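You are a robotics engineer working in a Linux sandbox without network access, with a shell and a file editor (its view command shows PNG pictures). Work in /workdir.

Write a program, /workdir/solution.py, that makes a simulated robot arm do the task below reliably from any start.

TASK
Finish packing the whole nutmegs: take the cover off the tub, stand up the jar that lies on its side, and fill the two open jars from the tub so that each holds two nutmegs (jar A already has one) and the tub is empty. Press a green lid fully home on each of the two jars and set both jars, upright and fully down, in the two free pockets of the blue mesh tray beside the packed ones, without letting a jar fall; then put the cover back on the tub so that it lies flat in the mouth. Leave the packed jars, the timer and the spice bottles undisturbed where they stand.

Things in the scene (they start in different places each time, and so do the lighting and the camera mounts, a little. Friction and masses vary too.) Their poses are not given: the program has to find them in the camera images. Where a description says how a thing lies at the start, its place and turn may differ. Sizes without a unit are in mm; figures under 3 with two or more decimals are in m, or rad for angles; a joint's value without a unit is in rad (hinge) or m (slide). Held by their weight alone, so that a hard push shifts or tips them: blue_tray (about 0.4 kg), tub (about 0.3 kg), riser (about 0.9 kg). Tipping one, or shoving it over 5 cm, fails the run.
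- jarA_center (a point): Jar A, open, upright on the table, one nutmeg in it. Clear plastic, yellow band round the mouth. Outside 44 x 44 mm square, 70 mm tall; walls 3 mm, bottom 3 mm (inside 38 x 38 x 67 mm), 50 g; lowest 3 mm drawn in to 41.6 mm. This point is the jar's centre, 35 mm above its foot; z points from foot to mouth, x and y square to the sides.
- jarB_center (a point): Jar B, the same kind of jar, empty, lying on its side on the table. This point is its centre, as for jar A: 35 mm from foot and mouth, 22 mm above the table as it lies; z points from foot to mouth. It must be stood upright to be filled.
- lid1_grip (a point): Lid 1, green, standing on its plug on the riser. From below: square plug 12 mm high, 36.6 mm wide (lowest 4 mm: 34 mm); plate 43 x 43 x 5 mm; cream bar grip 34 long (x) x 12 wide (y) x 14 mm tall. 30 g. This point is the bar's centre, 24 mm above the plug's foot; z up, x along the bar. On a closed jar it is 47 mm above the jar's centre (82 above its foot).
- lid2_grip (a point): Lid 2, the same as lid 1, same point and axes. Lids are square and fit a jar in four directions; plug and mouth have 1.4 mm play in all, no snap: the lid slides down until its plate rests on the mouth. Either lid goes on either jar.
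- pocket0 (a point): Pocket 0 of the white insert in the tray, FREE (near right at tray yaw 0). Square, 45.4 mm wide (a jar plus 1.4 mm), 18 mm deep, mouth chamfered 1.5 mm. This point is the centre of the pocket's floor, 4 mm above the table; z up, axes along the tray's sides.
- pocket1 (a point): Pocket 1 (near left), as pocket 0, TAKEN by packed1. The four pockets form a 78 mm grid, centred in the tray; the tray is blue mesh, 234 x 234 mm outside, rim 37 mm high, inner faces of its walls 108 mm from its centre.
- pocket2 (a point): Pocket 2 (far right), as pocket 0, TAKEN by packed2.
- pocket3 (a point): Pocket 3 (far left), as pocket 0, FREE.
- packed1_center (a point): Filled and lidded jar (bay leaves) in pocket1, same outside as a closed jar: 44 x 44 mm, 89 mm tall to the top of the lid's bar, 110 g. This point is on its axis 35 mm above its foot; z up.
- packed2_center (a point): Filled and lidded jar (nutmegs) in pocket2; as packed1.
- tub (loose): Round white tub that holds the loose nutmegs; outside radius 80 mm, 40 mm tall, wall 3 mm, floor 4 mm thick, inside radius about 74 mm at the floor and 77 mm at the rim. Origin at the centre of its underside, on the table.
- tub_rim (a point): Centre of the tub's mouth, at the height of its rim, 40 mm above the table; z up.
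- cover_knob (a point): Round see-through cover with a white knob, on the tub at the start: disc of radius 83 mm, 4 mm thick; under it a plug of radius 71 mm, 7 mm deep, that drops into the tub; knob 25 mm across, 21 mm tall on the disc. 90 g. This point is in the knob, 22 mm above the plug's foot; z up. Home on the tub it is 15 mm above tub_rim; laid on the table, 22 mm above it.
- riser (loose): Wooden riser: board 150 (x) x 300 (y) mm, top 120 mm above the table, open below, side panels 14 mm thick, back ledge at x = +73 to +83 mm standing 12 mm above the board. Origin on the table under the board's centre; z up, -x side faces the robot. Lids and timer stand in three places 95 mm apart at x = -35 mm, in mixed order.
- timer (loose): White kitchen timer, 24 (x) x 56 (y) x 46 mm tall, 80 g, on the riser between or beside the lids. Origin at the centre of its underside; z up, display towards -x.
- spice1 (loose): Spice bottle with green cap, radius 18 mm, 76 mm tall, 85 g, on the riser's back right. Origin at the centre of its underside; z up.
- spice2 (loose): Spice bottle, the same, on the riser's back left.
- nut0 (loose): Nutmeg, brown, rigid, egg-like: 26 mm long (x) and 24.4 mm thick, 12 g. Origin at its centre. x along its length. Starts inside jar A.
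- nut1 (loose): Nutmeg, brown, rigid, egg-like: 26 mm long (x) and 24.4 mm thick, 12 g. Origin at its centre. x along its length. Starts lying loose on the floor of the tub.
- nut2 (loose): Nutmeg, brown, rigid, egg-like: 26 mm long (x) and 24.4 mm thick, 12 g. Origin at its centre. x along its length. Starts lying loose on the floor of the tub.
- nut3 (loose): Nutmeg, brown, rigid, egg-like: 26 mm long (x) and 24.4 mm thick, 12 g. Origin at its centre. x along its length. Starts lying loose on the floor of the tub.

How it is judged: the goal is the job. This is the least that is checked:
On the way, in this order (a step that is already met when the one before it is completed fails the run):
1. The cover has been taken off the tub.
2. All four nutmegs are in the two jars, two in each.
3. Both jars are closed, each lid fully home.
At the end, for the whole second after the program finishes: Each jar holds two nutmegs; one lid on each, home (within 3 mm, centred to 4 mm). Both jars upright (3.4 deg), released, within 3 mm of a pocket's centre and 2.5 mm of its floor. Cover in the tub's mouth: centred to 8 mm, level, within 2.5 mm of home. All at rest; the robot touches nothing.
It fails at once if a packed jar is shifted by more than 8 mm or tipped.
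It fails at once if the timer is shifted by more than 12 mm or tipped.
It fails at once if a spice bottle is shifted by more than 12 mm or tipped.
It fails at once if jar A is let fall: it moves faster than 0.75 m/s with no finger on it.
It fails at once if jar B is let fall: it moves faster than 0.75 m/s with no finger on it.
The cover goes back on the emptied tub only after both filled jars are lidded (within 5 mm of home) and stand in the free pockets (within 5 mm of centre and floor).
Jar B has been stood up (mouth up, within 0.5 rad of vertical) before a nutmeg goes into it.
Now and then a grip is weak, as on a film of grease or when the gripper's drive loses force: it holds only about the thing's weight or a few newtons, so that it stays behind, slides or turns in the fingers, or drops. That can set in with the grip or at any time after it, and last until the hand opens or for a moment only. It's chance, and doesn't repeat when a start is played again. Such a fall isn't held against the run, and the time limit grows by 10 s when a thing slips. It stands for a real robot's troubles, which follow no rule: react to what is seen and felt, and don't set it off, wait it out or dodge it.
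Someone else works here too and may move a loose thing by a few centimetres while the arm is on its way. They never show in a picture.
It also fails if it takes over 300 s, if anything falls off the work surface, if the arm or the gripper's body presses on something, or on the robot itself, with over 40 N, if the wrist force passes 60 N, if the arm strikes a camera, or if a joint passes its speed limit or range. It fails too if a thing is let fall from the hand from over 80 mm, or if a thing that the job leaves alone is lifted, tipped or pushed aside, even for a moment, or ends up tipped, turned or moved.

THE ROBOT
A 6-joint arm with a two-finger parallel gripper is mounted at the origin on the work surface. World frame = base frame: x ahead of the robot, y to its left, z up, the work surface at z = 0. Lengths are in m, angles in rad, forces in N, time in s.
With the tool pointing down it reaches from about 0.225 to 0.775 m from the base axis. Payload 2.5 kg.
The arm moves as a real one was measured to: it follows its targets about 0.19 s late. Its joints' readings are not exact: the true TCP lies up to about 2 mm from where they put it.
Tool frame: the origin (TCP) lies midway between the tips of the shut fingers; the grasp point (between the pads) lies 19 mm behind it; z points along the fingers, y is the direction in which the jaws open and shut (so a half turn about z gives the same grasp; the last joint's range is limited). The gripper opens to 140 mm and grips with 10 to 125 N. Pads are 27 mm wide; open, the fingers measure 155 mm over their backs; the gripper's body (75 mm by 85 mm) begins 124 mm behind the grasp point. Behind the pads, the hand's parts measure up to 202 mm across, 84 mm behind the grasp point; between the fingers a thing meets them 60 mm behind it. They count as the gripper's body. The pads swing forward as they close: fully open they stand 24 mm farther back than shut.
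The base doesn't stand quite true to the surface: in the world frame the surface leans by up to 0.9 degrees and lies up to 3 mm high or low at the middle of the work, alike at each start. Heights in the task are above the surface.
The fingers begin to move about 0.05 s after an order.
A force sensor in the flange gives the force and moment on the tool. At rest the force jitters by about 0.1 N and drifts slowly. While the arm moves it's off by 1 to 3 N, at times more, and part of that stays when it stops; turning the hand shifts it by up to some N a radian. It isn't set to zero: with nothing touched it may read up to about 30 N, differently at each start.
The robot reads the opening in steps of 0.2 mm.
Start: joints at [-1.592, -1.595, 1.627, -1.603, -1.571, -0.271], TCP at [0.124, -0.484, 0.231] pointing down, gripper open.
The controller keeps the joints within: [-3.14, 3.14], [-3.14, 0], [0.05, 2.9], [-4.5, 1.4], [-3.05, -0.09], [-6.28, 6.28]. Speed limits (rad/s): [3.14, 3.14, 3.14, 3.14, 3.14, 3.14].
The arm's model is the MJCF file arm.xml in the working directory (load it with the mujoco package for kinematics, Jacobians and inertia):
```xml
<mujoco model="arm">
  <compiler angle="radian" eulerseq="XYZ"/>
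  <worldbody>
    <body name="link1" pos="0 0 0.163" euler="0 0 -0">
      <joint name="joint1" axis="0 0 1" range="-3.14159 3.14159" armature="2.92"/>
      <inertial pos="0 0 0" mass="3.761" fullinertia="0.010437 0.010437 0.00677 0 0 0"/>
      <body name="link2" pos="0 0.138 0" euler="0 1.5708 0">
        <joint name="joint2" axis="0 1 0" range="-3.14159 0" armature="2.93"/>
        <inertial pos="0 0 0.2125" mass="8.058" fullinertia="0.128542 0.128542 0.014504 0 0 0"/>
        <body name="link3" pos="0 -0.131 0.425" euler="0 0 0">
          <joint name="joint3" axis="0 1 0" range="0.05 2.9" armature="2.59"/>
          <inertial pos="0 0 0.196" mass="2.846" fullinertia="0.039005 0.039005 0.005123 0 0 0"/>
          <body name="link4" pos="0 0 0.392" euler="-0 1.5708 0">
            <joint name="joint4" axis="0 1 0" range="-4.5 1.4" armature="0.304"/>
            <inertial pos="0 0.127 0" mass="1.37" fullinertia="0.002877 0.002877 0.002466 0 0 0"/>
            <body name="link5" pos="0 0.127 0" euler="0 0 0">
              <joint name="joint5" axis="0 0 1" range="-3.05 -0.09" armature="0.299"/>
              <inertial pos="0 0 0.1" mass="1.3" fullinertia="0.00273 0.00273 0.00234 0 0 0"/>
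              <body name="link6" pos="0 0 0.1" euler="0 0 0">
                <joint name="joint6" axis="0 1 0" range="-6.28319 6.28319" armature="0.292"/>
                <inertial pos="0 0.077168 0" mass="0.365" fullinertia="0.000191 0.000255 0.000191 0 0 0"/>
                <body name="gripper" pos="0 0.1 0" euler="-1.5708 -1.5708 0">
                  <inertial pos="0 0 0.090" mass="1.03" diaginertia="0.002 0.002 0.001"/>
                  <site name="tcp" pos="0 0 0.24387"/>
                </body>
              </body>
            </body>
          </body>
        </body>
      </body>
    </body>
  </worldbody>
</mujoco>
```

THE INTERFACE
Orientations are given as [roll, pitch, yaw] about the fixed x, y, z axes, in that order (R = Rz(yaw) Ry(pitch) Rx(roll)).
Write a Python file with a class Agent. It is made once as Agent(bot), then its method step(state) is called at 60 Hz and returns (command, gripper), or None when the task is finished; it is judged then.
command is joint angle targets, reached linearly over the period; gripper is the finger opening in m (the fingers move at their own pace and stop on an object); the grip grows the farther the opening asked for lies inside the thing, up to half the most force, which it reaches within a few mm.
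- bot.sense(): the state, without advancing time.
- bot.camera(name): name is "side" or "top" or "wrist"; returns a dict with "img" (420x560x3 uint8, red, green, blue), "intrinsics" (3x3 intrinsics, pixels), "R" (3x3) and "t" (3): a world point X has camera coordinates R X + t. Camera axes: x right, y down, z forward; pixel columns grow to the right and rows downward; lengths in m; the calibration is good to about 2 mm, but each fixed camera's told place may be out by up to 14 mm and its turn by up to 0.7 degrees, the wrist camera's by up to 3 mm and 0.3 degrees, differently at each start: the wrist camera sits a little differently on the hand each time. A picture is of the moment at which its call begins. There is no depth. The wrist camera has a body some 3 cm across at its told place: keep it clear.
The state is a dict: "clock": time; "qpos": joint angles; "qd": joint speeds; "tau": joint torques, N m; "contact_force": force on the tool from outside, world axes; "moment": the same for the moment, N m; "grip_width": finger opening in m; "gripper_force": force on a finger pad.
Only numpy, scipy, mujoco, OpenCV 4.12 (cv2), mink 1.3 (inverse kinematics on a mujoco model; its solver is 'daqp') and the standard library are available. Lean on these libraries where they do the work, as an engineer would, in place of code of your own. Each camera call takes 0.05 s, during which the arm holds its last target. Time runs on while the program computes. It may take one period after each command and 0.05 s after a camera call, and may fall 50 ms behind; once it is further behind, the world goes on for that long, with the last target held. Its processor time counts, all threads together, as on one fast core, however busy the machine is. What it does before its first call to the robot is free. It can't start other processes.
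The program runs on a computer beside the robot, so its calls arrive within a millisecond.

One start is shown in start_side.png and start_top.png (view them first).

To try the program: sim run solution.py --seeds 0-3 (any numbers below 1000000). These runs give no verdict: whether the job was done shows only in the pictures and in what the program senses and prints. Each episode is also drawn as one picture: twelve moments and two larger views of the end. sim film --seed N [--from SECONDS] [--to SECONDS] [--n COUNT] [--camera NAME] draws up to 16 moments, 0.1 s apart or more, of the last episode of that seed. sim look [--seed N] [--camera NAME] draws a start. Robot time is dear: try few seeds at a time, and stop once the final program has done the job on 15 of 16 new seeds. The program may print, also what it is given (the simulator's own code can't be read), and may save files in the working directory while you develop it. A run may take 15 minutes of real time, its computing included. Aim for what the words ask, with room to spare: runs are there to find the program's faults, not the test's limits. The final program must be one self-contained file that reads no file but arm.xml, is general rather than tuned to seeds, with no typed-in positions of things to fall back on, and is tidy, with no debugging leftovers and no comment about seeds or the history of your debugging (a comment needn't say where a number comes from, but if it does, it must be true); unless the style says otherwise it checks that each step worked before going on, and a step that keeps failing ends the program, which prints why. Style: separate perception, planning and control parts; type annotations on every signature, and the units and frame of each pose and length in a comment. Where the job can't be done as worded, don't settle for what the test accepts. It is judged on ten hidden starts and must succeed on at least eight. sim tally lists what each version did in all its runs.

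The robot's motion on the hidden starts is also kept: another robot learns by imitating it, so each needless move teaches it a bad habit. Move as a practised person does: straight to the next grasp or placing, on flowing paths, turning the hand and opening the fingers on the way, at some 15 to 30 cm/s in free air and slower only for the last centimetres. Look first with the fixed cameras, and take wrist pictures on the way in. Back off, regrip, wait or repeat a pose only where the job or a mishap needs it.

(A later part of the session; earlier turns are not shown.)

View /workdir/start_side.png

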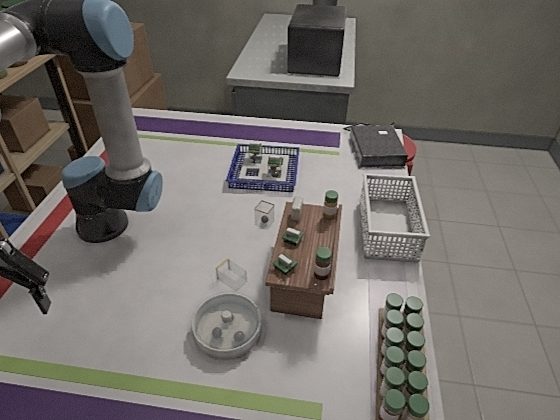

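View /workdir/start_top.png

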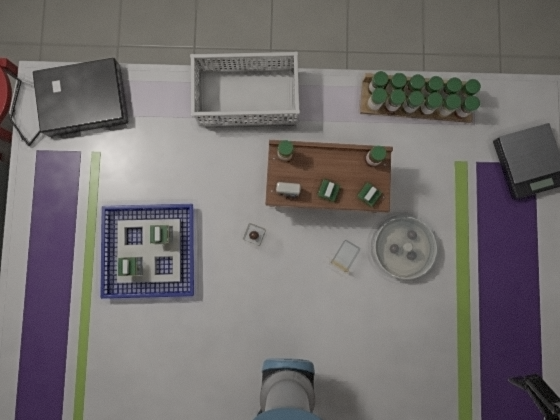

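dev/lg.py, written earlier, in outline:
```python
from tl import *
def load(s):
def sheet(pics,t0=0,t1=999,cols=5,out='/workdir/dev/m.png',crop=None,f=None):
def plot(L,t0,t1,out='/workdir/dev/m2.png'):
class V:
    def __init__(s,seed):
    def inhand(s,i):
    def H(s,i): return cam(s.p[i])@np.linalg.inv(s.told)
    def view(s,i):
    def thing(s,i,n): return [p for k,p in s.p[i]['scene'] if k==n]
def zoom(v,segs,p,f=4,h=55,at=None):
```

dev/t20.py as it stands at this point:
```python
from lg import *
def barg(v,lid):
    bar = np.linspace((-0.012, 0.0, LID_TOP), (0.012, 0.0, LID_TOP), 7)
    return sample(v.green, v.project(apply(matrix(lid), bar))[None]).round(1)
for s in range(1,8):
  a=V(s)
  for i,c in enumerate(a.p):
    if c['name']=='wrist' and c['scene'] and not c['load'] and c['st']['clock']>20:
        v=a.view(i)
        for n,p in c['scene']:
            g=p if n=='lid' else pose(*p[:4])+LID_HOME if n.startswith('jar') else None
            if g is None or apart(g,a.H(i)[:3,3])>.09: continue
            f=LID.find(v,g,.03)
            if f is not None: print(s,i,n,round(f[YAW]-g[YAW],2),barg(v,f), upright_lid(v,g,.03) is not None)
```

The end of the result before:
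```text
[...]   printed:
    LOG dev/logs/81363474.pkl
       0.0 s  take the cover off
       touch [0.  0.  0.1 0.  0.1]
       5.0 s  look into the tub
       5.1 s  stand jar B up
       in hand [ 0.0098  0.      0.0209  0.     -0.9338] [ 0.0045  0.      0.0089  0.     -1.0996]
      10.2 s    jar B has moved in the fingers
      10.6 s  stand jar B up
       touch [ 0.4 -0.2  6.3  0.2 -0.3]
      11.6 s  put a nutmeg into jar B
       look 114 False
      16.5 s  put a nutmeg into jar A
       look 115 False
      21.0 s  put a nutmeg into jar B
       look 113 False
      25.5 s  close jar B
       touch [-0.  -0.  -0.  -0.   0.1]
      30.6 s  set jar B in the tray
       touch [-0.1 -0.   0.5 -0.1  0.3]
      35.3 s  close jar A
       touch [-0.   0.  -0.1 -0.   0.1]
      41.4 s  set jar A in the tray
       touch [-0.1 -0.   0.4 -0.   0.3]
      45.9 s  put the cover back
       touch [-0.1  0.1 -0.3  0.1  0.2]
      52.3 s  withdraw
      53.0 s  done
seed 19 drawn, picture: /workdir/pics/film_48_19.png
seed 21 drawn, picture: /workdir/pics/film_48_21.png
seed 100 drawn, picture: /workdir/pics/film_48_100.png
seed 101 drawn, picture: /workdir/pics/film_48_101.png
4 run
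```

```bash
cd /workdir/dev; sed -n '/seed 100: /,/seed 101: /p' run.out | head -60; sed -n '/seed 19: /,/9.4 s/p' run.out;  cat > t20.py <<'E'
from lg import *
p,L=load(100); sheet(p,0,32,6); plot(L,0,32)
E
python t20.py
```

View /workdir/dev/m.png

View /workdir/dev/m2.png

```text
seed 100: ran (37.13 s, 0.17 s of it while the program computed)
  peaks (forces smoothed over 0.04 s; joint_speed as a share of its limit): {'wrist_N': 12.76, 'joint_speed': 0.38}
  printed:
    LOG dev/logs/76816939.pkl
       0.0 s  take the cover off
       look 113 False
       look 113 [0. 0. 0. 0. 0.]
       look 27 [ 5.7 15.8  0.   0.   0. ]
       replan
       look 24 [-1.   1.5  0.   0.   0. ]
       grip 23.4 21.0
       5.5 s  look into the tub
       5.6 s  stand jar B up
       look 114 [-1.8  1.1  0.  38.2  0. ]
       look 26 [ 0.4 -0.9  0.   5.3  0. ]
       grip 42.9 36.8
       in hand [ 0.0071  0.      0.0188  0.     -0.9996] [ 0.0045  0.      0.0088  0.     -1.0996]
      10.6 s    jar B has slid in the fingers
       look 39 [ -4.5  -8.7  -4.2   0.  -99.9]
       replan
       look 27 [0. 0. 0. 0. 0.]
       touch [-0.1 -0.2  4.  -0.1  0.6]
      11.3 s  put a nutmeg into jar B
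       look 113 False
       look 113 [0. 0. 0. 0. 0.]
       look 26 [1.1 0.5 0.  0.  0. ]
       grip 23.6 35.0
       look 113 [-4.7 -3.7  0.   0.   0. ]
       look 26 [ 0.5 -1.3  0.   0.   0. ]
      15.9 s  put a nutmeg into jar A
       look 114 False
       look 114 [0. 0. 0. 0. 0.]
       look 27 [-0.8 -0.9  0.   0.   0. ]
       grip 23.4 32.6
       look 114 [-1.6 -1.5  0.   0.   0. ]
       look 26 [ 0.8 -0.5  0.   0.   0. ]
      20.0 s  put a nutmeg into jar B
       look 114 [ 0.1 -2.4  0.   0.   0. ]
       look 26 [0.8 1.  0.  0.  0. ]
       grip 23.1 19.9
       look 113 [-1.4 -0.2  0.   0.   0. ]
       look 27 [ 1.4 -0.5  0.   0.   0. ]
      24.5 s  close jar B
       look 112 [3.  0.8 0.  7.7 0. ]
       look 26 [ 0.1 -0.9  0.  -0.7  0. ]
       grip 10.5 24.1
       in hand [-0.      0.     -0.0153  0.      0.    ] [-0.      0.     -0.0193  0.      0.    ]
      27.8 s    the lid has slid in the fingers
       look 63 [ -0.7  -0.8  -4.  -16.6   0. ]
       look 30 [0.6 0.  0.  0.5 0. ]
       touch [-0.1 -0.  15.5 -0.5  0. ]
      28.4 s    the lid caught 15 mm above its seat
      28.6 s  close jar B
       look 4 False
      28.9 s    jar B is not where it was
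      29.1 s  find jar B
      30.3 s  close jar B
       look 64 [  0.5   0.9   0.  -22.6   0. ]
       look 29 [-0.4 -0.5  0.   6.2  0. ]
       touch [ 0.  -0.  11.8 -0.2 -0. ]
seed 19: ran (11.8 s, 0.15 s of it while the program computed)
  peaks (forces smoothed over 0.04 s; joint_speed as a share of its limit): {'wrist_N': 6.49, 'joint_speed': 0.52}
  printed:
    LOG dev/logs/76527373.pkl
       0.0 s  take the cover off
       look 114 [-13.2 -12.2   0.    0.    0. ]
       look 25 [-0.9 -0.9  0.   0.   0. ]
       grip 23.4 21.0
       touch [-0.   0.   0.2 -0.   0.1]
       4.8 s  look into the tub
       4.9 s  stand jar B up
       look 111 False
       look 111 [0. 0. 0. 0. 0.]
       look 25 [  1.7  -0.    0.  -44.6   0. ]
       replan
       look 25 [-0.9 -0.4  0.  -2.3  0. ]
       grip 42.9 36.7
       9.1 s    the grip on jar B has gone weak
       9.4 s  put jar B down
```

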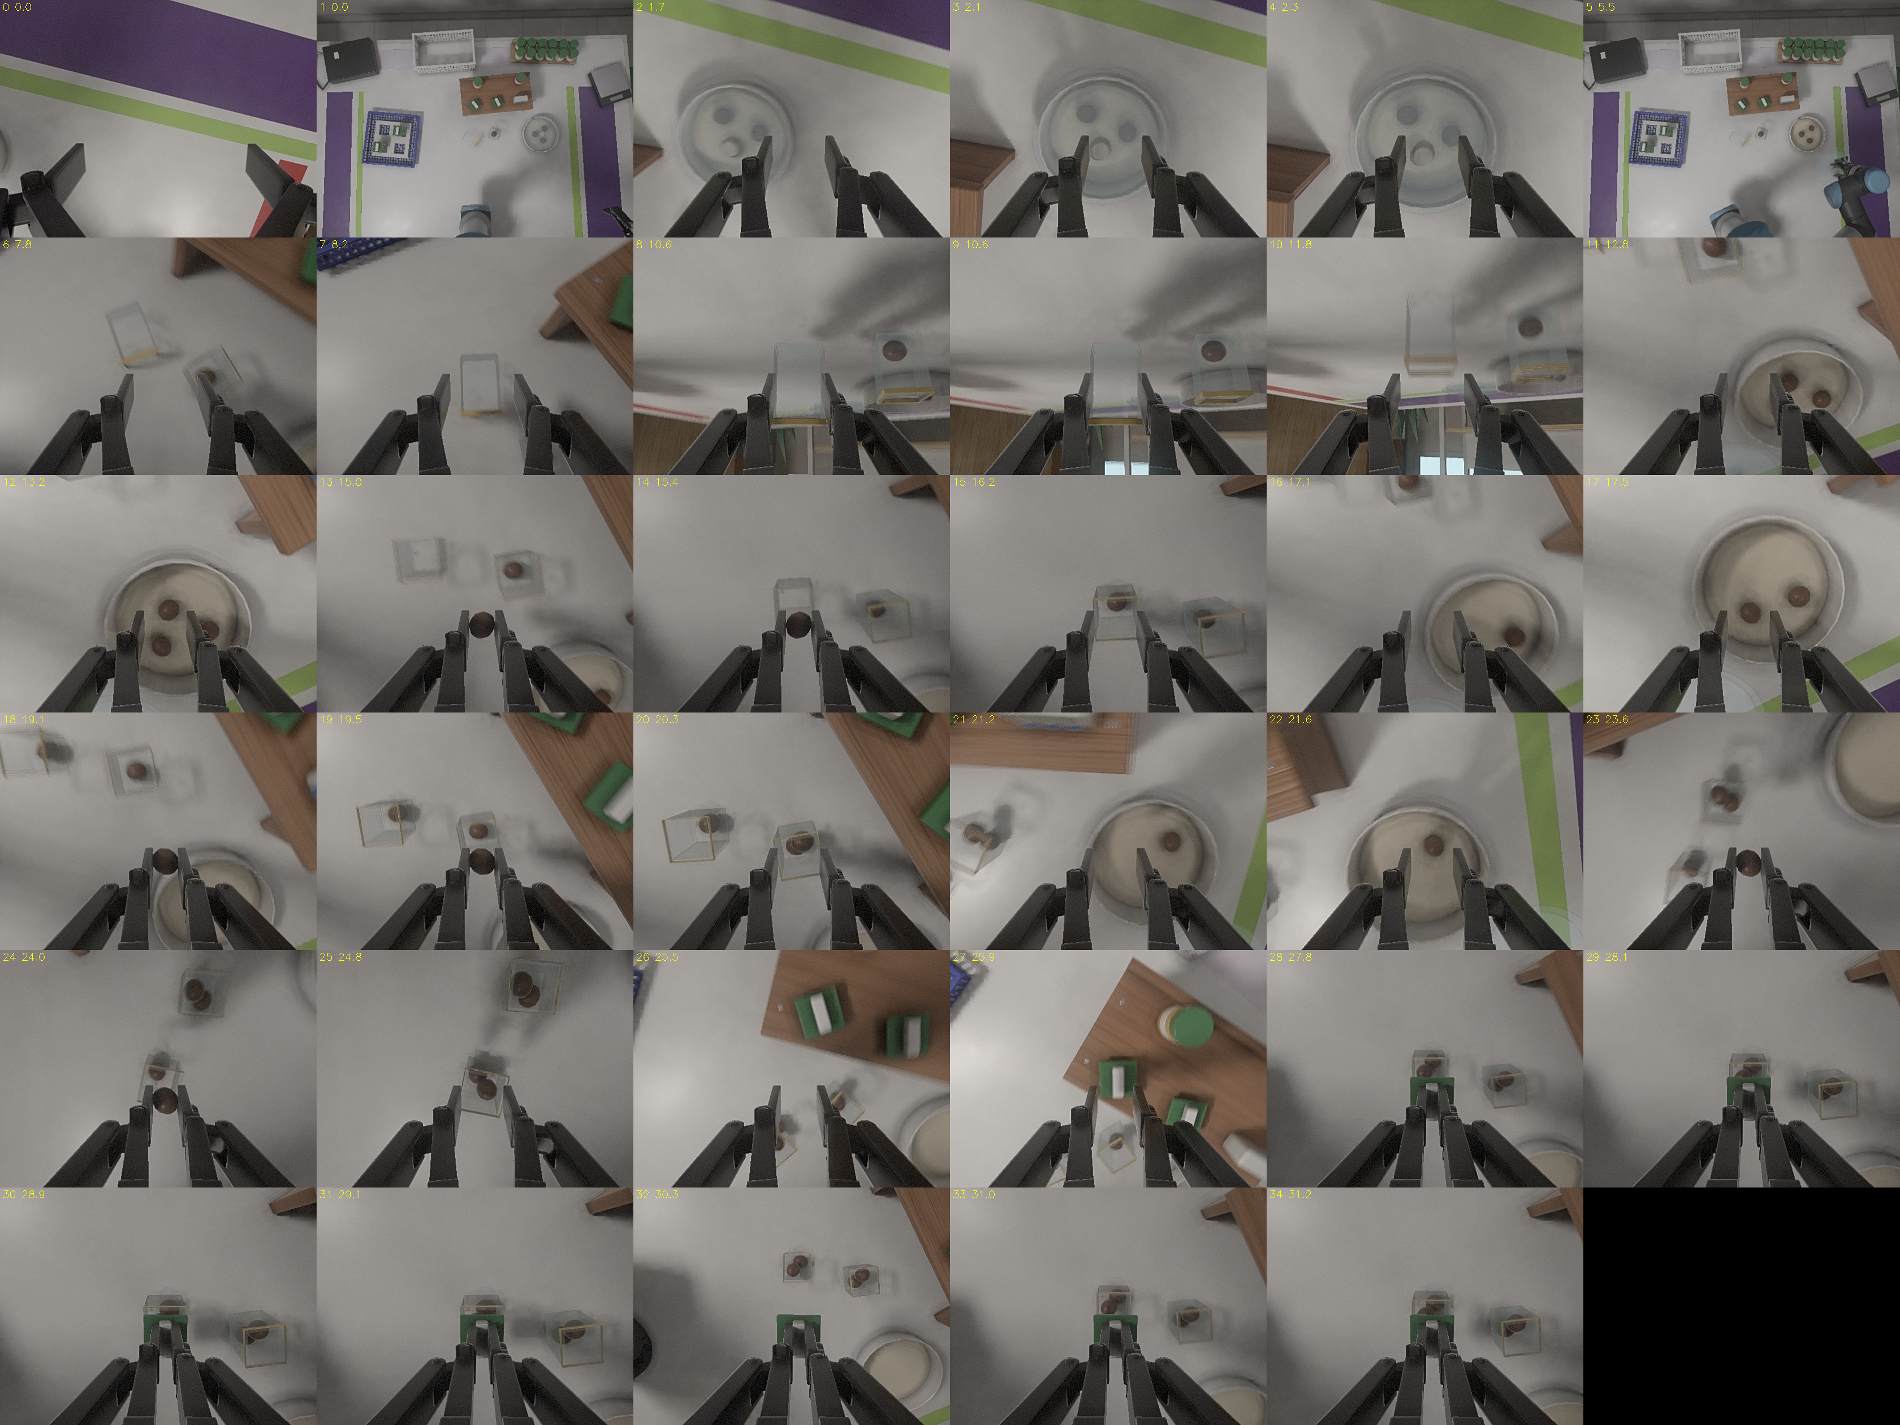

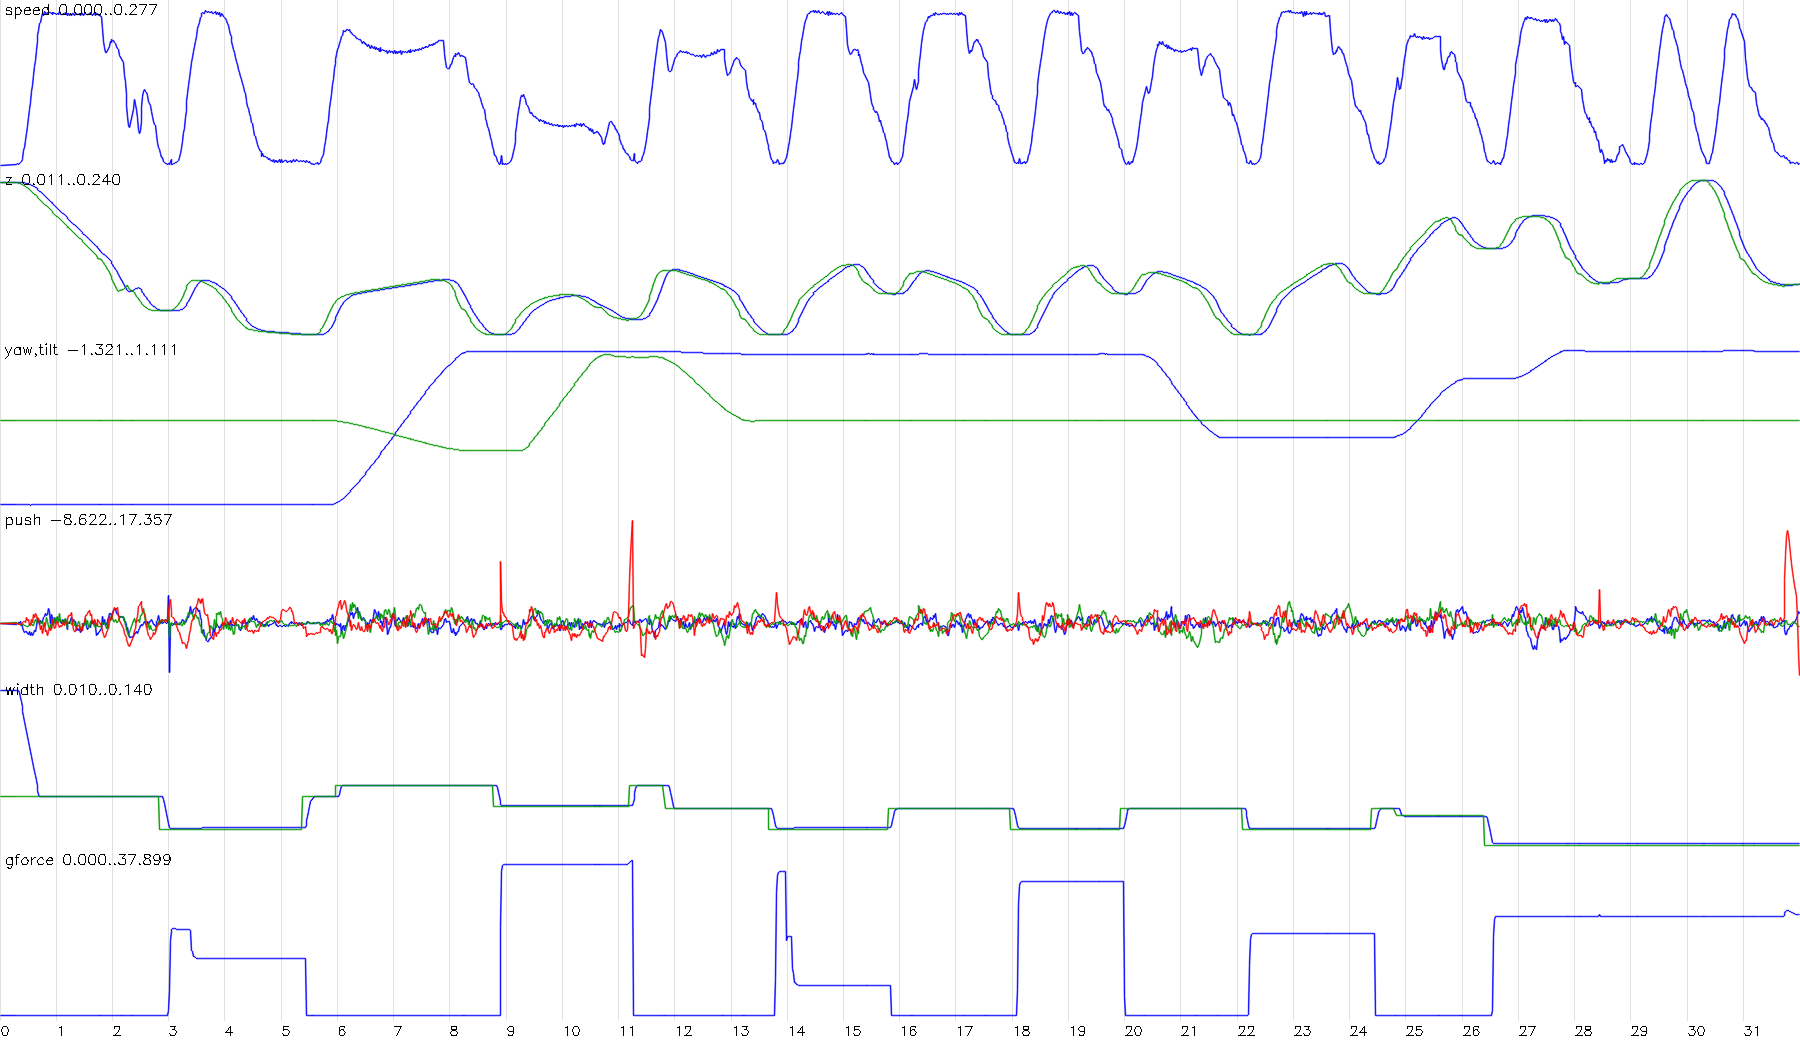

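```bash
cd /workdir/dev; cat > t20.py <<'E'
from lg import *
ims=[]
for s in (1,2,3,4,5,6,7,19,21,100,101):
    a=V(s); c=a.p[0]; e=calib(c); print(s,e*1000,fit.last[1:], 'told',a.told[:3,3]*1000)
    if s in (7,100,101):
        v=View(c['img'],c['intrinsics'],a.told); seg=pad_edges(v,e)[0].segments
        for sg in (1,-1): ims.append(zoom(v,seg,e,8,28,at=np.array([0,sg*.073,.024])))
mont(ims,'m.png',4,1)
a=V(100)
ims=[]
for i in (8,28,29,33):
    v=a.inhand(i); n,h=a.p[i]['load']; print(h)
    if i==28: h=pose(z=-.0193)
    ed=held_jar_edges(v,h) if i==8 else lid_edges(v,h)
    ims.append(zoom(v,np.concatenate([e.segments for e in ed]),h,4,90))
a=V(101)
for i,c in enumerate(a.p):
    if c['load'] and c['load'][0] in('lid','jar B') and len(ims)<8:
        v=a.inhand(i); n,h=c['load']; print(i,h); ed=held_jar_edges(v,h) if n!='lid' else lid_edges(v,h)
        ims.append(zoom(v,np.concatenate([e.segments for e in ed]),h,4,90))
mont(ims,'m2.png',4,.66)
E
python t20.py
```

View /workdir/dev/m.png

View /workdir/dev/m2.png

```text
1 [-0.4632  1.7501  1.4353  3.4869  0.    ] (np.float64(-0.08), np.int64(18), 18, np.float64(0.06797832887000542)) told [ 83.627    3.3701 223.5213]
2 [-1.3269 -1.0845  0.9169 -1.6565  0.    ] (np.float64(-0.06), np.int64(18), 18, np.float64(0.08156577306061419)) told [ 83.631    3.3513 223.5408]
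3 [ 0.8139 -0.3497  2.4136  2.3533  0.    ] (np.float64(-0.09), np.int64(18), 18, np.float64(0.05709972442772062)) told [ 83.6256   3.3567 223.511 ]
4 [ 1.3422 -0.2751 -1.0393  4.4395  0.    ] (np.float64(0.06), np.int64(18), 18, np.float64(0.050205222281497014)) told [ 83.6315   3.3578 223.5454]
5 [ 2.7632 -1.0587 -0.2318 -0.8946  0.    ] (np.float64(0.02), np.int64(18), 18, np.float64(0.02995542499038278)) told [ 83.6347   3.3566 223.4955]
6 [ 0.5153 -1.0235  3.015   2.9375  0.    ] (np.float64(-0.1), np.int64(18), 18, np.float64(0.07915122176417283)) told [ 83.64     3.3954 223.5047]
7 [0.5462 0.2861 1.98   3.943  0.    ] (np.float64(-0.09), np.int64(18), 18, np.float64(0.06471617043593678)) told [ 83.6178   3.3814 223.5144]
19 [ 0.2115  1.2807  1.0744 -2.9262  0.    ] (np.float64(-0.06), np.int64(18), 18, np.float64(0.07283218821388149)) told [ 83.6346   3.3953 223.4986]
21 [ 1.7397 -0.7968  1.7793  0.8943  0.    ] (np.float64(-0.08), np.int64(18), 18, np.float64(0.06444545040547424)) told [ 83.6339   3.3588 223.5075]
100 [-1.0779 -0.1055  1.0675 -2.5938  0.    ] (np.float64(-0.07), np.int64(18), 18, np.float64(0.05377560205723811)) told [ 83.6299   3.3895 223.5127]
101 [-0.5491 -0.458   1.991   4.0648  0.    ] (np.float64(-0.09), np.int64(18), 18, np.float64(0.07216108522890693)) told [ 83.6441   3.3726 223.4843]
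[ 0.0045  0.      0.0088  0.     -1.0996]
[-0.      0.     -0.0193  0.      0.    ]
[-0.      0.     -0.0153  0.      0.    ]
[-0.      0.     -0.0153  0.      0.    ]
7 [ 0.0045  0.      0.0089  0.     -1.0996]
8 [ 0.0098  0.      0.0209  0.     -0.9338]
27 [-0.      0.     -0.0194  0.      0.    ]
28 [-0.      0.     -0.0194  0.      0.    ]
```

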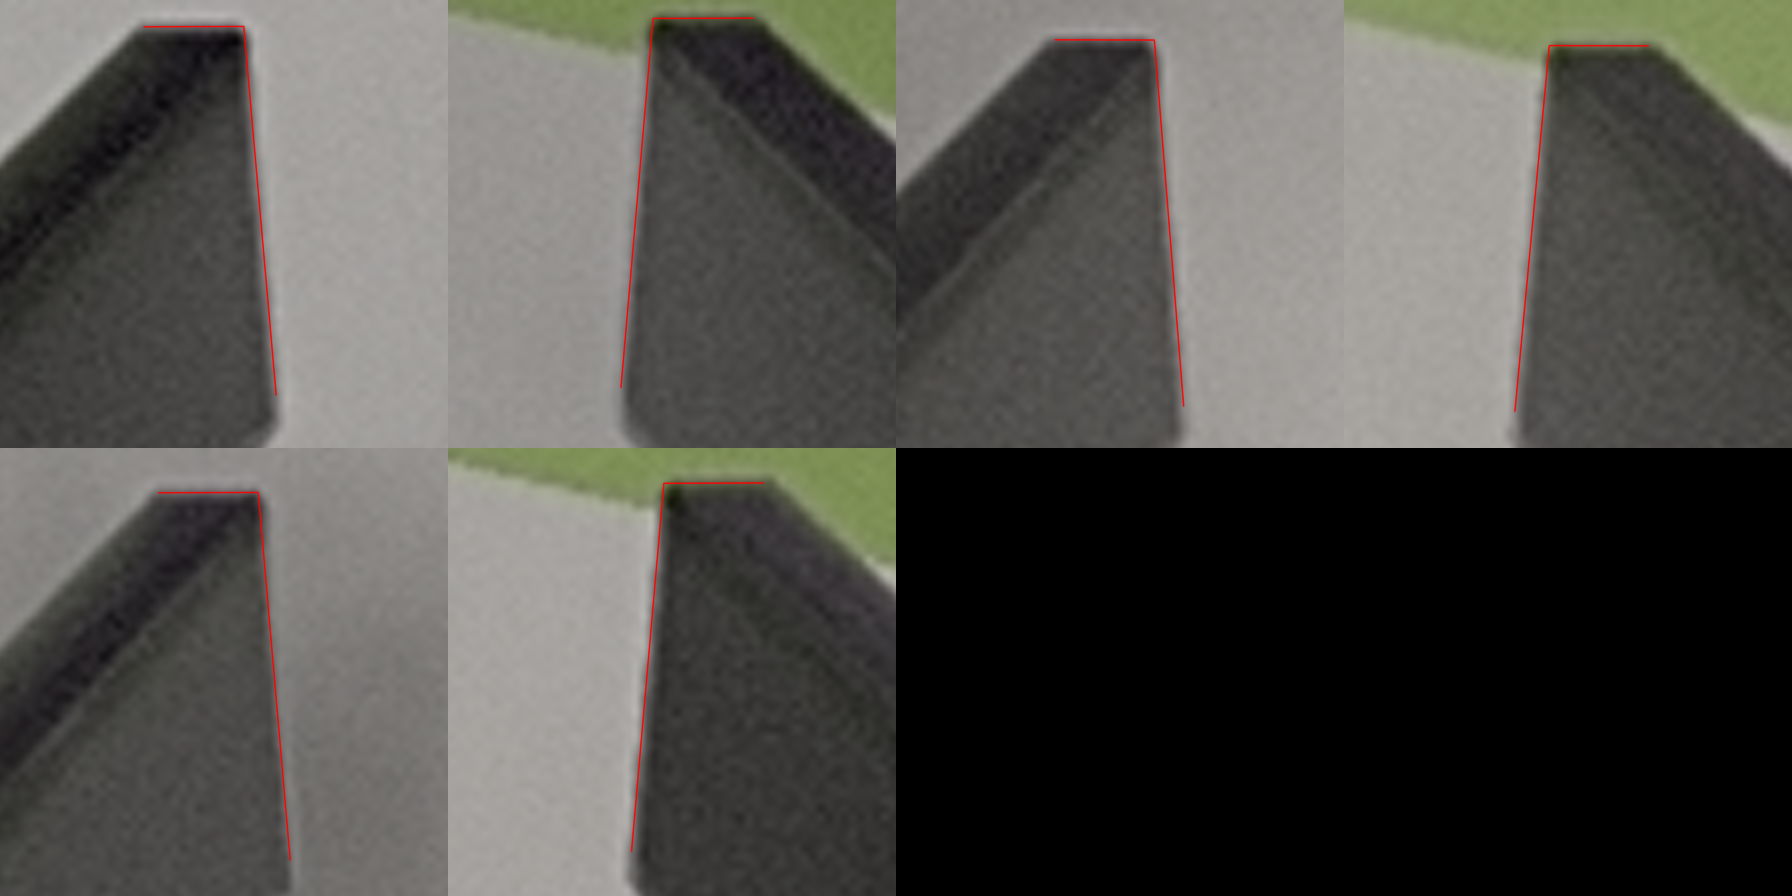

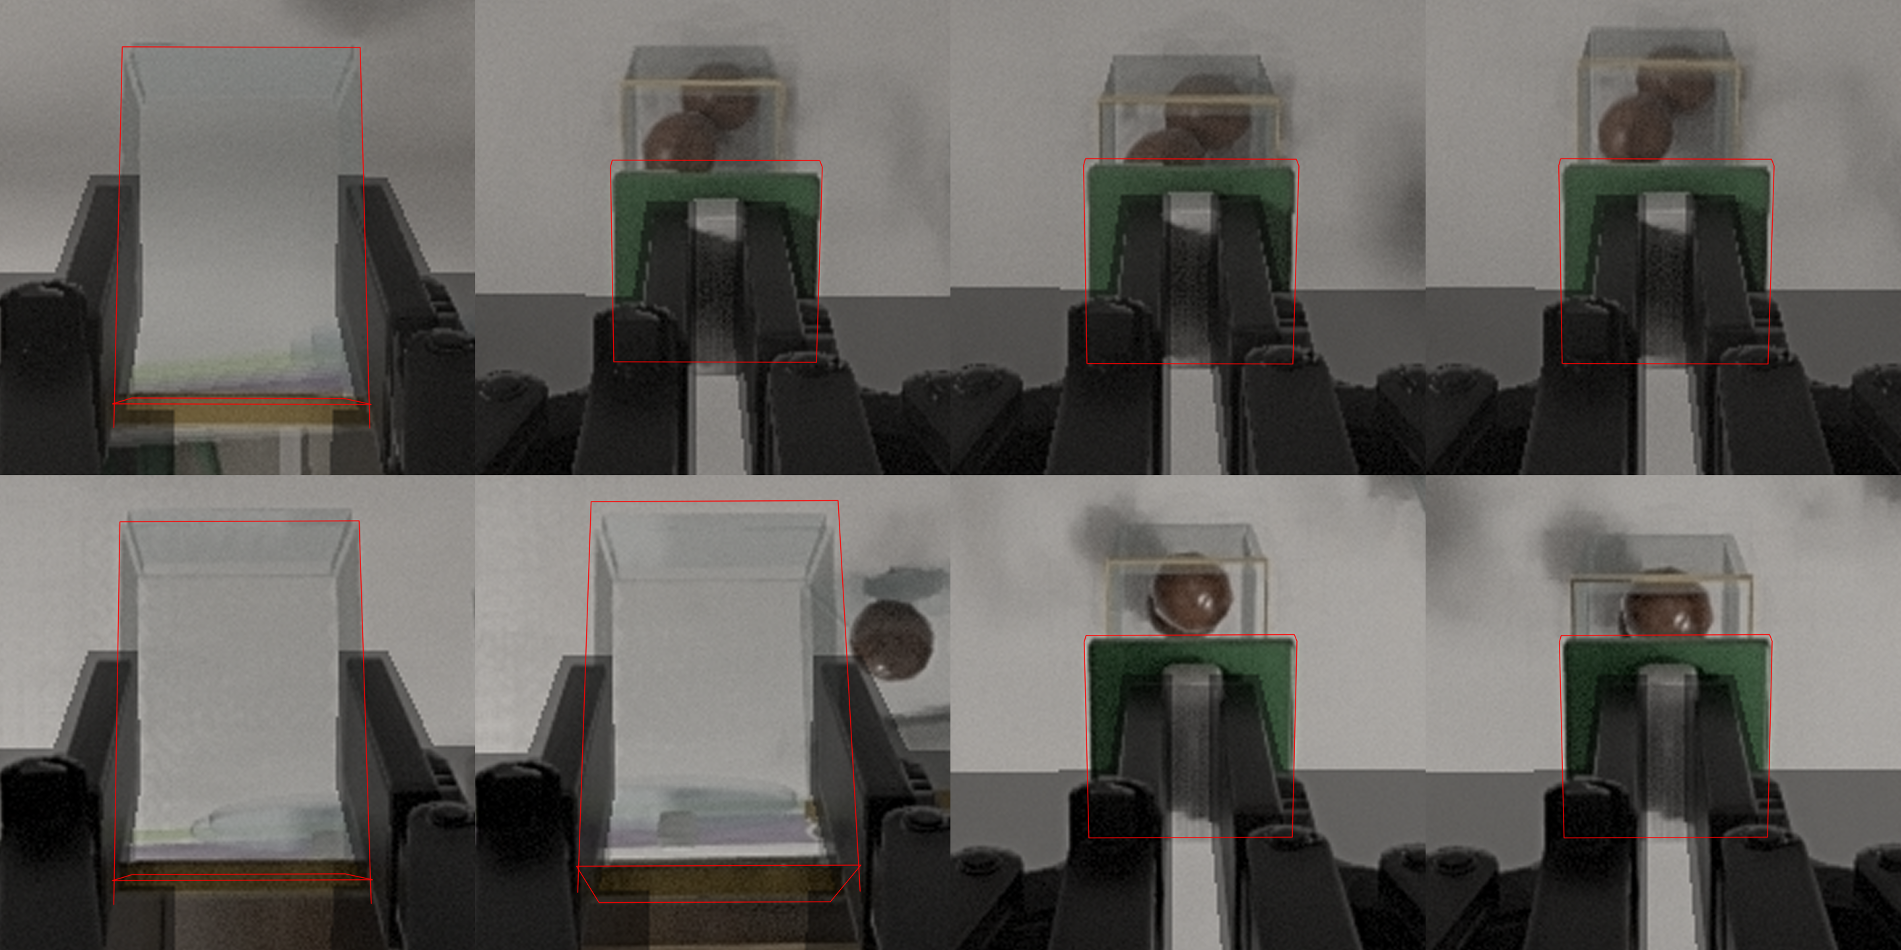

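```bash
cd /workdir/dev; cat > t20.py <<'E'
from lg import *
a=V(100); ims=[]
for i in (26,27):
    v=a.view(i); t=scene_of(a,i); 
    for j in t.scene.jars: j.closed=False
    lid=min(t.scene.lids,key=lambda l:apart(l.pose,a.H(27)[:3,3])); print(lid.pose, t.see_lid(v,lid), lid.pose, fit.last[1:], a.H(i)[:3,3])
    f=lid.pose; im=draw(v,lid_edges(v,f)[0].segments,f,8)
    for q in fit.last[0]: cv2.circle(im,tuple(((q+.5)*8-.5).astype(int)),3,(0,0,255),-1)
    u=(v.project(f[:3]+[0,0,.015])*8).astype(int); ims.append(im[u[1]-450:u[1]+450,u[0]-450:u[0]+450])
mont(ims,'m.png',2,1)
L=a.L; print(L[(L[:,0]>25.8)&(L[:,0]<27.2)][::3][:,[0,1,2,3,4,17,18,-3,-2,-1]])
print(L[(L[:,0]>4.5)&(L[:,0]<5.6)][::3][:,[0,3,13,17,18,-1]])
# in-hand near edge offset for all logs
for s in (1,2,3,4,5,6,21,100,101):
    a=V(s)
    for i,c in enumerate(a.p):
        if c['load'] and c['load'][0]=='lid':
            v=a.inhand(i); h=c['load'][1].copy(); h[Z]=-.0194
            f=fit(v,h,lid_edges,pose(.003,.003,0,.05),(6,3,2)); print(s,i,None if f is None else (f-h)*1000,fit.last[1:4])
E
python t20.py
```

View /workdir/dev/m.png

```text
[ 0.6035 -0.0116  0.12    0.6545  0.    ] True [ 0.6065 -0.0108  0.12    0.6622  0.    ] (np.float64(0.28), np.int64(41), 51, np.float64(0.2948891028485711)) [ 0.5256 -0.0176  0.1678]
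[ 0.6065 -0.0108  0.12    0.6622  0.    ] True [ 0.6066 -0.0117  0.12    0.6615  0.    ] (np.float64(-0.54), np.int64(30), 35, np.float64(0.41613373426320377)) [ 0.5999 -0.0117  0.1817]
[[25.8083  0.5758 -0.0137  0.1838  0.5621  0.034   0.     -1.8609  1.2586 -0.4385]
 [25.8583  0.5856 -0.0129  0.1848  0.5925  0.034   0.     -1.6624  0.374  -0.8606]
 [25.9083  0.5949 -0.0121  0.1839  0.6189  0.034   0.      2.1922 -0.9055  1.5015]
 [26.0083  0.6059 -0.0112  0.1738  0.6549  0.034   0.      2.8499  0.1277 -0.5276]
 [26.0583  0.6076 -0.0109  0.1674  0.6636  0.034   0.      2.056   0.5739 -0.5667]
 [26.1083  0.6081 -0.011   0.1619  0.6668  0.034   0.      0.9159 -0.3413  0.9819]
 [26.1583  0.6078 -0.0113  0.1564  0.6661  0.034   0.     -1.059   0.6139 -1.4336]
 [26.2083  0.6074 -0.0115  0.1515  0.6648  0.034   0.     -1.6121  0.2502 -0.9927]
 [26.2583  0.6071 -0.0117  0.1472  0.6636  0.034   0.     -1.3674 -0.4054 -0.0807]
 [26.3083  0.6069 -0.0117  0.1437  0.6628  0.034   0.     -0.9147  0.1547 -0.1316]
 [26.3583  0.6067 -0.0117  0.1412  0.6623  0.034   0.      0.3544  0.3696 -1.206 ]
 [26.4083  0.6067 -0.0117  0.1398  0.6619  0.034   0.      0.2123 -0.3647 -0.5384]
 [26.4583  0.6066 -0.0116  0.1392  0.6619  0.0317  0.      0.486  -0.2485 -0.3876]
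 [26.5083  0.6066 -0.0117  0.1391  0.6616  0.0199  0.      0.6008 -0.2403  0.2038]
 [26.5583  0.6067 -0.0117  0.1393  0.6615  0.0109 19.2878  0.3841 -0.6792  0.8144]
 [26.6083  0.6066 -0.0117  0.1393  0.6615  0.0105 24.1154  0.1662 -0.3617  0.211 ]
 [26.6583  0.6066 -0.0117  0.1394  0.6616  0.0105 24.1428 -0.1852  0.1678  0.2537]
 [26.7083  0.6065 -0.0116  0.1395  0.6615  0.0105 24.1436 -0.2249  0.3124 -0.4323]
 [26.7583  0.6065 -0.0116  0.1403  0.6614  0.0105 24.1428  0.2865  0.9405 -0.6946]
 [26.8083  0.6064 -0.0116  0.1424  0.6616  0.0105 24.142  -0.4676  0.3601 -1.4216]
 [26.8583  0.6064 -0.0116  0.1466  0.6617  0.0105 24.1417  0.3167  0.6037 -1.6837]
 [26.9083  0.606  -0.0117  0.1529  0.6634  0.0105 24.1427  1.2154 -0.078  -1.0496]
 [26.9583  0.604  -0.0119  0.1609  0.6696  0.0105 24.1452  2.6002 -0.042  -0.3909]
 [27.0083  0.5986 -0.0124  0.1691  0.6818  0.0105 24.1475  2.171   0.8929  1.4163]
 [27.0583  0.5896 -0.0132  0.1762  0.6994  0.0105 24.1481  1.8023  1.0079  3.0376]
 [27.1083  0.578  -0.0141  0.1812  0.721   0.0105 24.1477  0.9833 -0.1852  3.3848]
 [27.1583  0.5653 -0.015   0.1843  0.7457  0.0105 24.1472 -1.5491  0.2697  1.03  ]]
[[ 4.5083  0.0232 -4.9435  0.024  13.7724 -1.5931]
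 [ 4.5583  0.0207 -4.9688  0.024  13.7725 -1.3768]
 [ 4.6083  0.0191 -4.7116  0.024  13.7726 -0.6926]
 [ 4.6583  0.0181 -4.4359  0.024  13.7726  0.0679]
 [ 4.7083  0.0172 -4.1142  0.024  13.7726  0.5416]
 [ 4.7583  0.0165 -3.7745  0.024  13.7726  0.9675]
 [ 4.8083  0.0161 -3.5913  0.024  13.7726  1.1057]
 [ 4.8583  0.0157 -3.4458  0.024  13.7728  1.0973]
 [ 4.9083  0.0154 -3.7391  0.024  13.7728  0.4685]
 [ 4.9583  0.0151 -4.0016  0.024  13.7855  0.031 ]
 [ 5.0083  0.0147 -1.738   0.024  13.8553  2.0178]
 [ 5.0583  0.0145 -1.4059  0.024  13.7923  2.2145]
 [ 5.1083  0.0142 -1.4816  0.024  13.7846  2.2374]
 [ 5.1583  0.0138 -1.0015  0.024  13.7758  2.6772]
 [ 5.2083  0.0136 -1.2699  0.024  13.7754  1.9594]
 [ 5.2583  0.0132 -1.5675  0.024  13.7756  0.0209]
 [ 5.3083  0.0128 -1.6698  0.024  13.7747 -0.2758]
 [ 5.3583  0.0125 -1.4752  0.024  13.7755 -0.0434]
 [ 5.4083  0.0121 -1.9196  0.024  13.775  -0.6551]
 [ 5.4583  0.0118 -3.5074  0.0299  0.     -2.1464]
 [ 5.5083  0.0116 -3.2582  0.0422  0.     -1.7715]]
1 29 [-0.5285 -0.2042  0.      1.4114  0.    ] (np.float64(-0.99), np.int64(31), 33)
1 30 [-0.4748 -0.1244  0.     -0.6581  0.    ] (np.float64(-1.13), np.int64(31), 33)
1 31 [-0.3711 -0.0979  0.     -0.6132  0.    ] (np.float64(-1.17), np.int64(30), 33)
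1 37 [  0.0652   0.0613   0.     -10.743    0.    ] (np.float64(-1.84), np.int64(31), 33)
1 38 [ 0.0946  0.0092  0.     -5.106   0.    ] (np.float64(-1.81), np.int64(31), 33)
1 39 [ 0.1003  0.0096  0.     -6.5307  0.    ] (np.float64(-1.8), np.int64(31), 33)
2 27 [-0.5374  0.1316  0.     -3.2862  0.    ] (np.float64(-1.58), np.int64(30), 33)
2 28 [-0.4675  0.0909  0.     -0.1335  0.    ] (np.float64(-1.57), np.int64(27), 33)
2 36 [ 0.055   0.1849  0.     -1.4799  0.    ] (np.float64(-1.77), np.int64(31), 33)
2 37 [ 0.2494  0.1379  0.     -0.028   0.    ] (np.float64(-1.76), np.int64(29), 33)
3 26 [  0.2881   0.2302   0.     -16.9147   0.    ] (np.float64(-1.25), np.int64(30), 33)
3 27 [ 0.4228  0.1698  0.     -7.0542  0.    ] (np.float64(-1.21), np.int64(31), 33)
3 35 [ 0.1589  0.1961  0.     -9.9494  0.    ] (np.float64(-1.54), np.int64(30), 33)
3 36 [ 0.3063  0.1896  0.     -9.2322  0.    ] (np.float64(-1.55), np.int64(30), 33)
4 26 [-0.2238 -0.091   0.     -2.3097  0.    ] (np.float64(-1.39), np.int64(25), 31)
4 27 [-0.1803 -0.1271  0.     -0.747   0.    ] (np.float64(-1.36), np.int64(25), 31)
4 36 [-0.0869 -0.0645  0.     -4.0031  0.    ] (np.float64(-1.4), np.int64(28), 31)
4 37 [-0.0307 -0.0969  0.     -2.1309  0.    ] (np.float64(-1.4), np.int64(26), 31)
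5 26 [-0.0394  0.0611  0.     -5.8433  0.    ] (np.float64(-1.57), np.int64(29), 31)
5 27 [-0.0181  0.015   0.     -3.4178  0.    ] (np.float64(-1.55), np.int64(28), 31)
5 35 [-0.0669 -0.0031  0.     -9.9108  0.    ] (np.float64(-1.75), np.int64(28), 31)
5 36 [-0.031  -0.0009  0.     -9.4813  0.    ] (np.float64(-1.75), np.int64(26), 31)
6 39 [-0.0617 -0.3338  0.     -6.7132  0.    ] (np.float64(-2.76), np.int64(17), 33)
6 42 [-0.0225  0.0697  0.     -6.8748  0.    ] (np.float64(-1.6), np.int64(29), 32)
6 43 [ 0.0089  0.0549  0.     -5.0757  0.    ] (np.float64(-1.59), np.int64(29), 32)
6 55 [ 0.2183 -0.0822  0.      2.5162  0.    ] (np.float64(-1.86), np.int64(30), 33)
6 56 [ 0.18   -0.0656  0.      3.1617  0.    ] (np.float64(-1.88), np.int64(31), 33)
21 29 [ 0.1425  0.1149  0.     -7.8896  0.    ] (np.float64(-1.58), np.int64(28), 32)
21 30 [ 0.1548  0.1038  0.     -6.6271  0.    ] (np.float64(-1.57), np.int64(30), 33)
21 38 [-0.046   0.1511  0.     -7.2012  0.    ] (np.float64(-1.48), np.int64(28), 32)
21 39 [-0.0505  0.1361  0.     -7.276   0.    ] (np.float64(-1.49), np.int64(29), 32)
100 28 [ -2.0126   0.1206   0.     -11.7003   0.    ] (np.float64(-1.51), np.int64(28), 31)
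100 29 [ -2.0564   0.14     0.     -15.5313   0.    ] (np.float64(-1.5), np.int64(29), 31)
100 30 [-1.9795  0.0638  0.     -6.1931  0.    ] (np.float64(-1.47), np.int64(28), 31)
100 31 [-2.0111  0.1101  0.     -7.3212  0.    ] (np.float64(-1.53), np.int64(27), 31)
100 32 [ -2.1324   0.1498   0.     -10.0544   0.    ] (np.float64(-1.57), np.int64(29), 31)
100 33 [ -2.0545   0.1101   0.     -13.3204   0.    ] (np.float64(-1.52), np.int64(27), 31)
100 34 [ -2.0778   0.1059   0.     -12.2852   0.    ] (np.float64(-1.47), np.int64(29), 31)
100 35 [-2.0422  0.0801  0.     -9.5479  0.    ] (np.float64(-1.44), np.int64(29), 31)
100 36 [-1.9889  0.0988  0.     -5.5778  0.    ] (np.float64(-1.5), np.int64(27), 31)
100 37 [ -2.1617   0.1399   0.     -10.191    0.    ] (np.float64(-1.51), np.int64(29), 31)
100 38 [ -2.0418   0.1414   0.     -15.0496   0.    ] (np.float64(-1.52), np.int64(27), 31)
100 39 [ -2.1047   0.1236   0.     -13.3838   0.    ] (np.float64(-1.51), np.int64(29), 31)
100 40 [-2.0282  0.089   0.     -9.246   0.    ] (np.float64(-1.49), np.int64(29), 31)
101 27 [-0.193  -0.0983  0.      6.4832  0.    ] (np.float64(-2.07), np.int64(31), 33)
101 28 [-0.1821 -0.1072  0.      6.4252  0.    ] (np.float64(-2.08), np.int64(31), 33)
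101 36 [-0.0186 -0.2871  0.      9.2092  0.    ] (np.float64(-1.76), np.int64(31), 33)
101 37 [-0.115  -0.3095  0.     12.0466  0.    ] (np.float64(-1.74), np.int64(31), 33)
```

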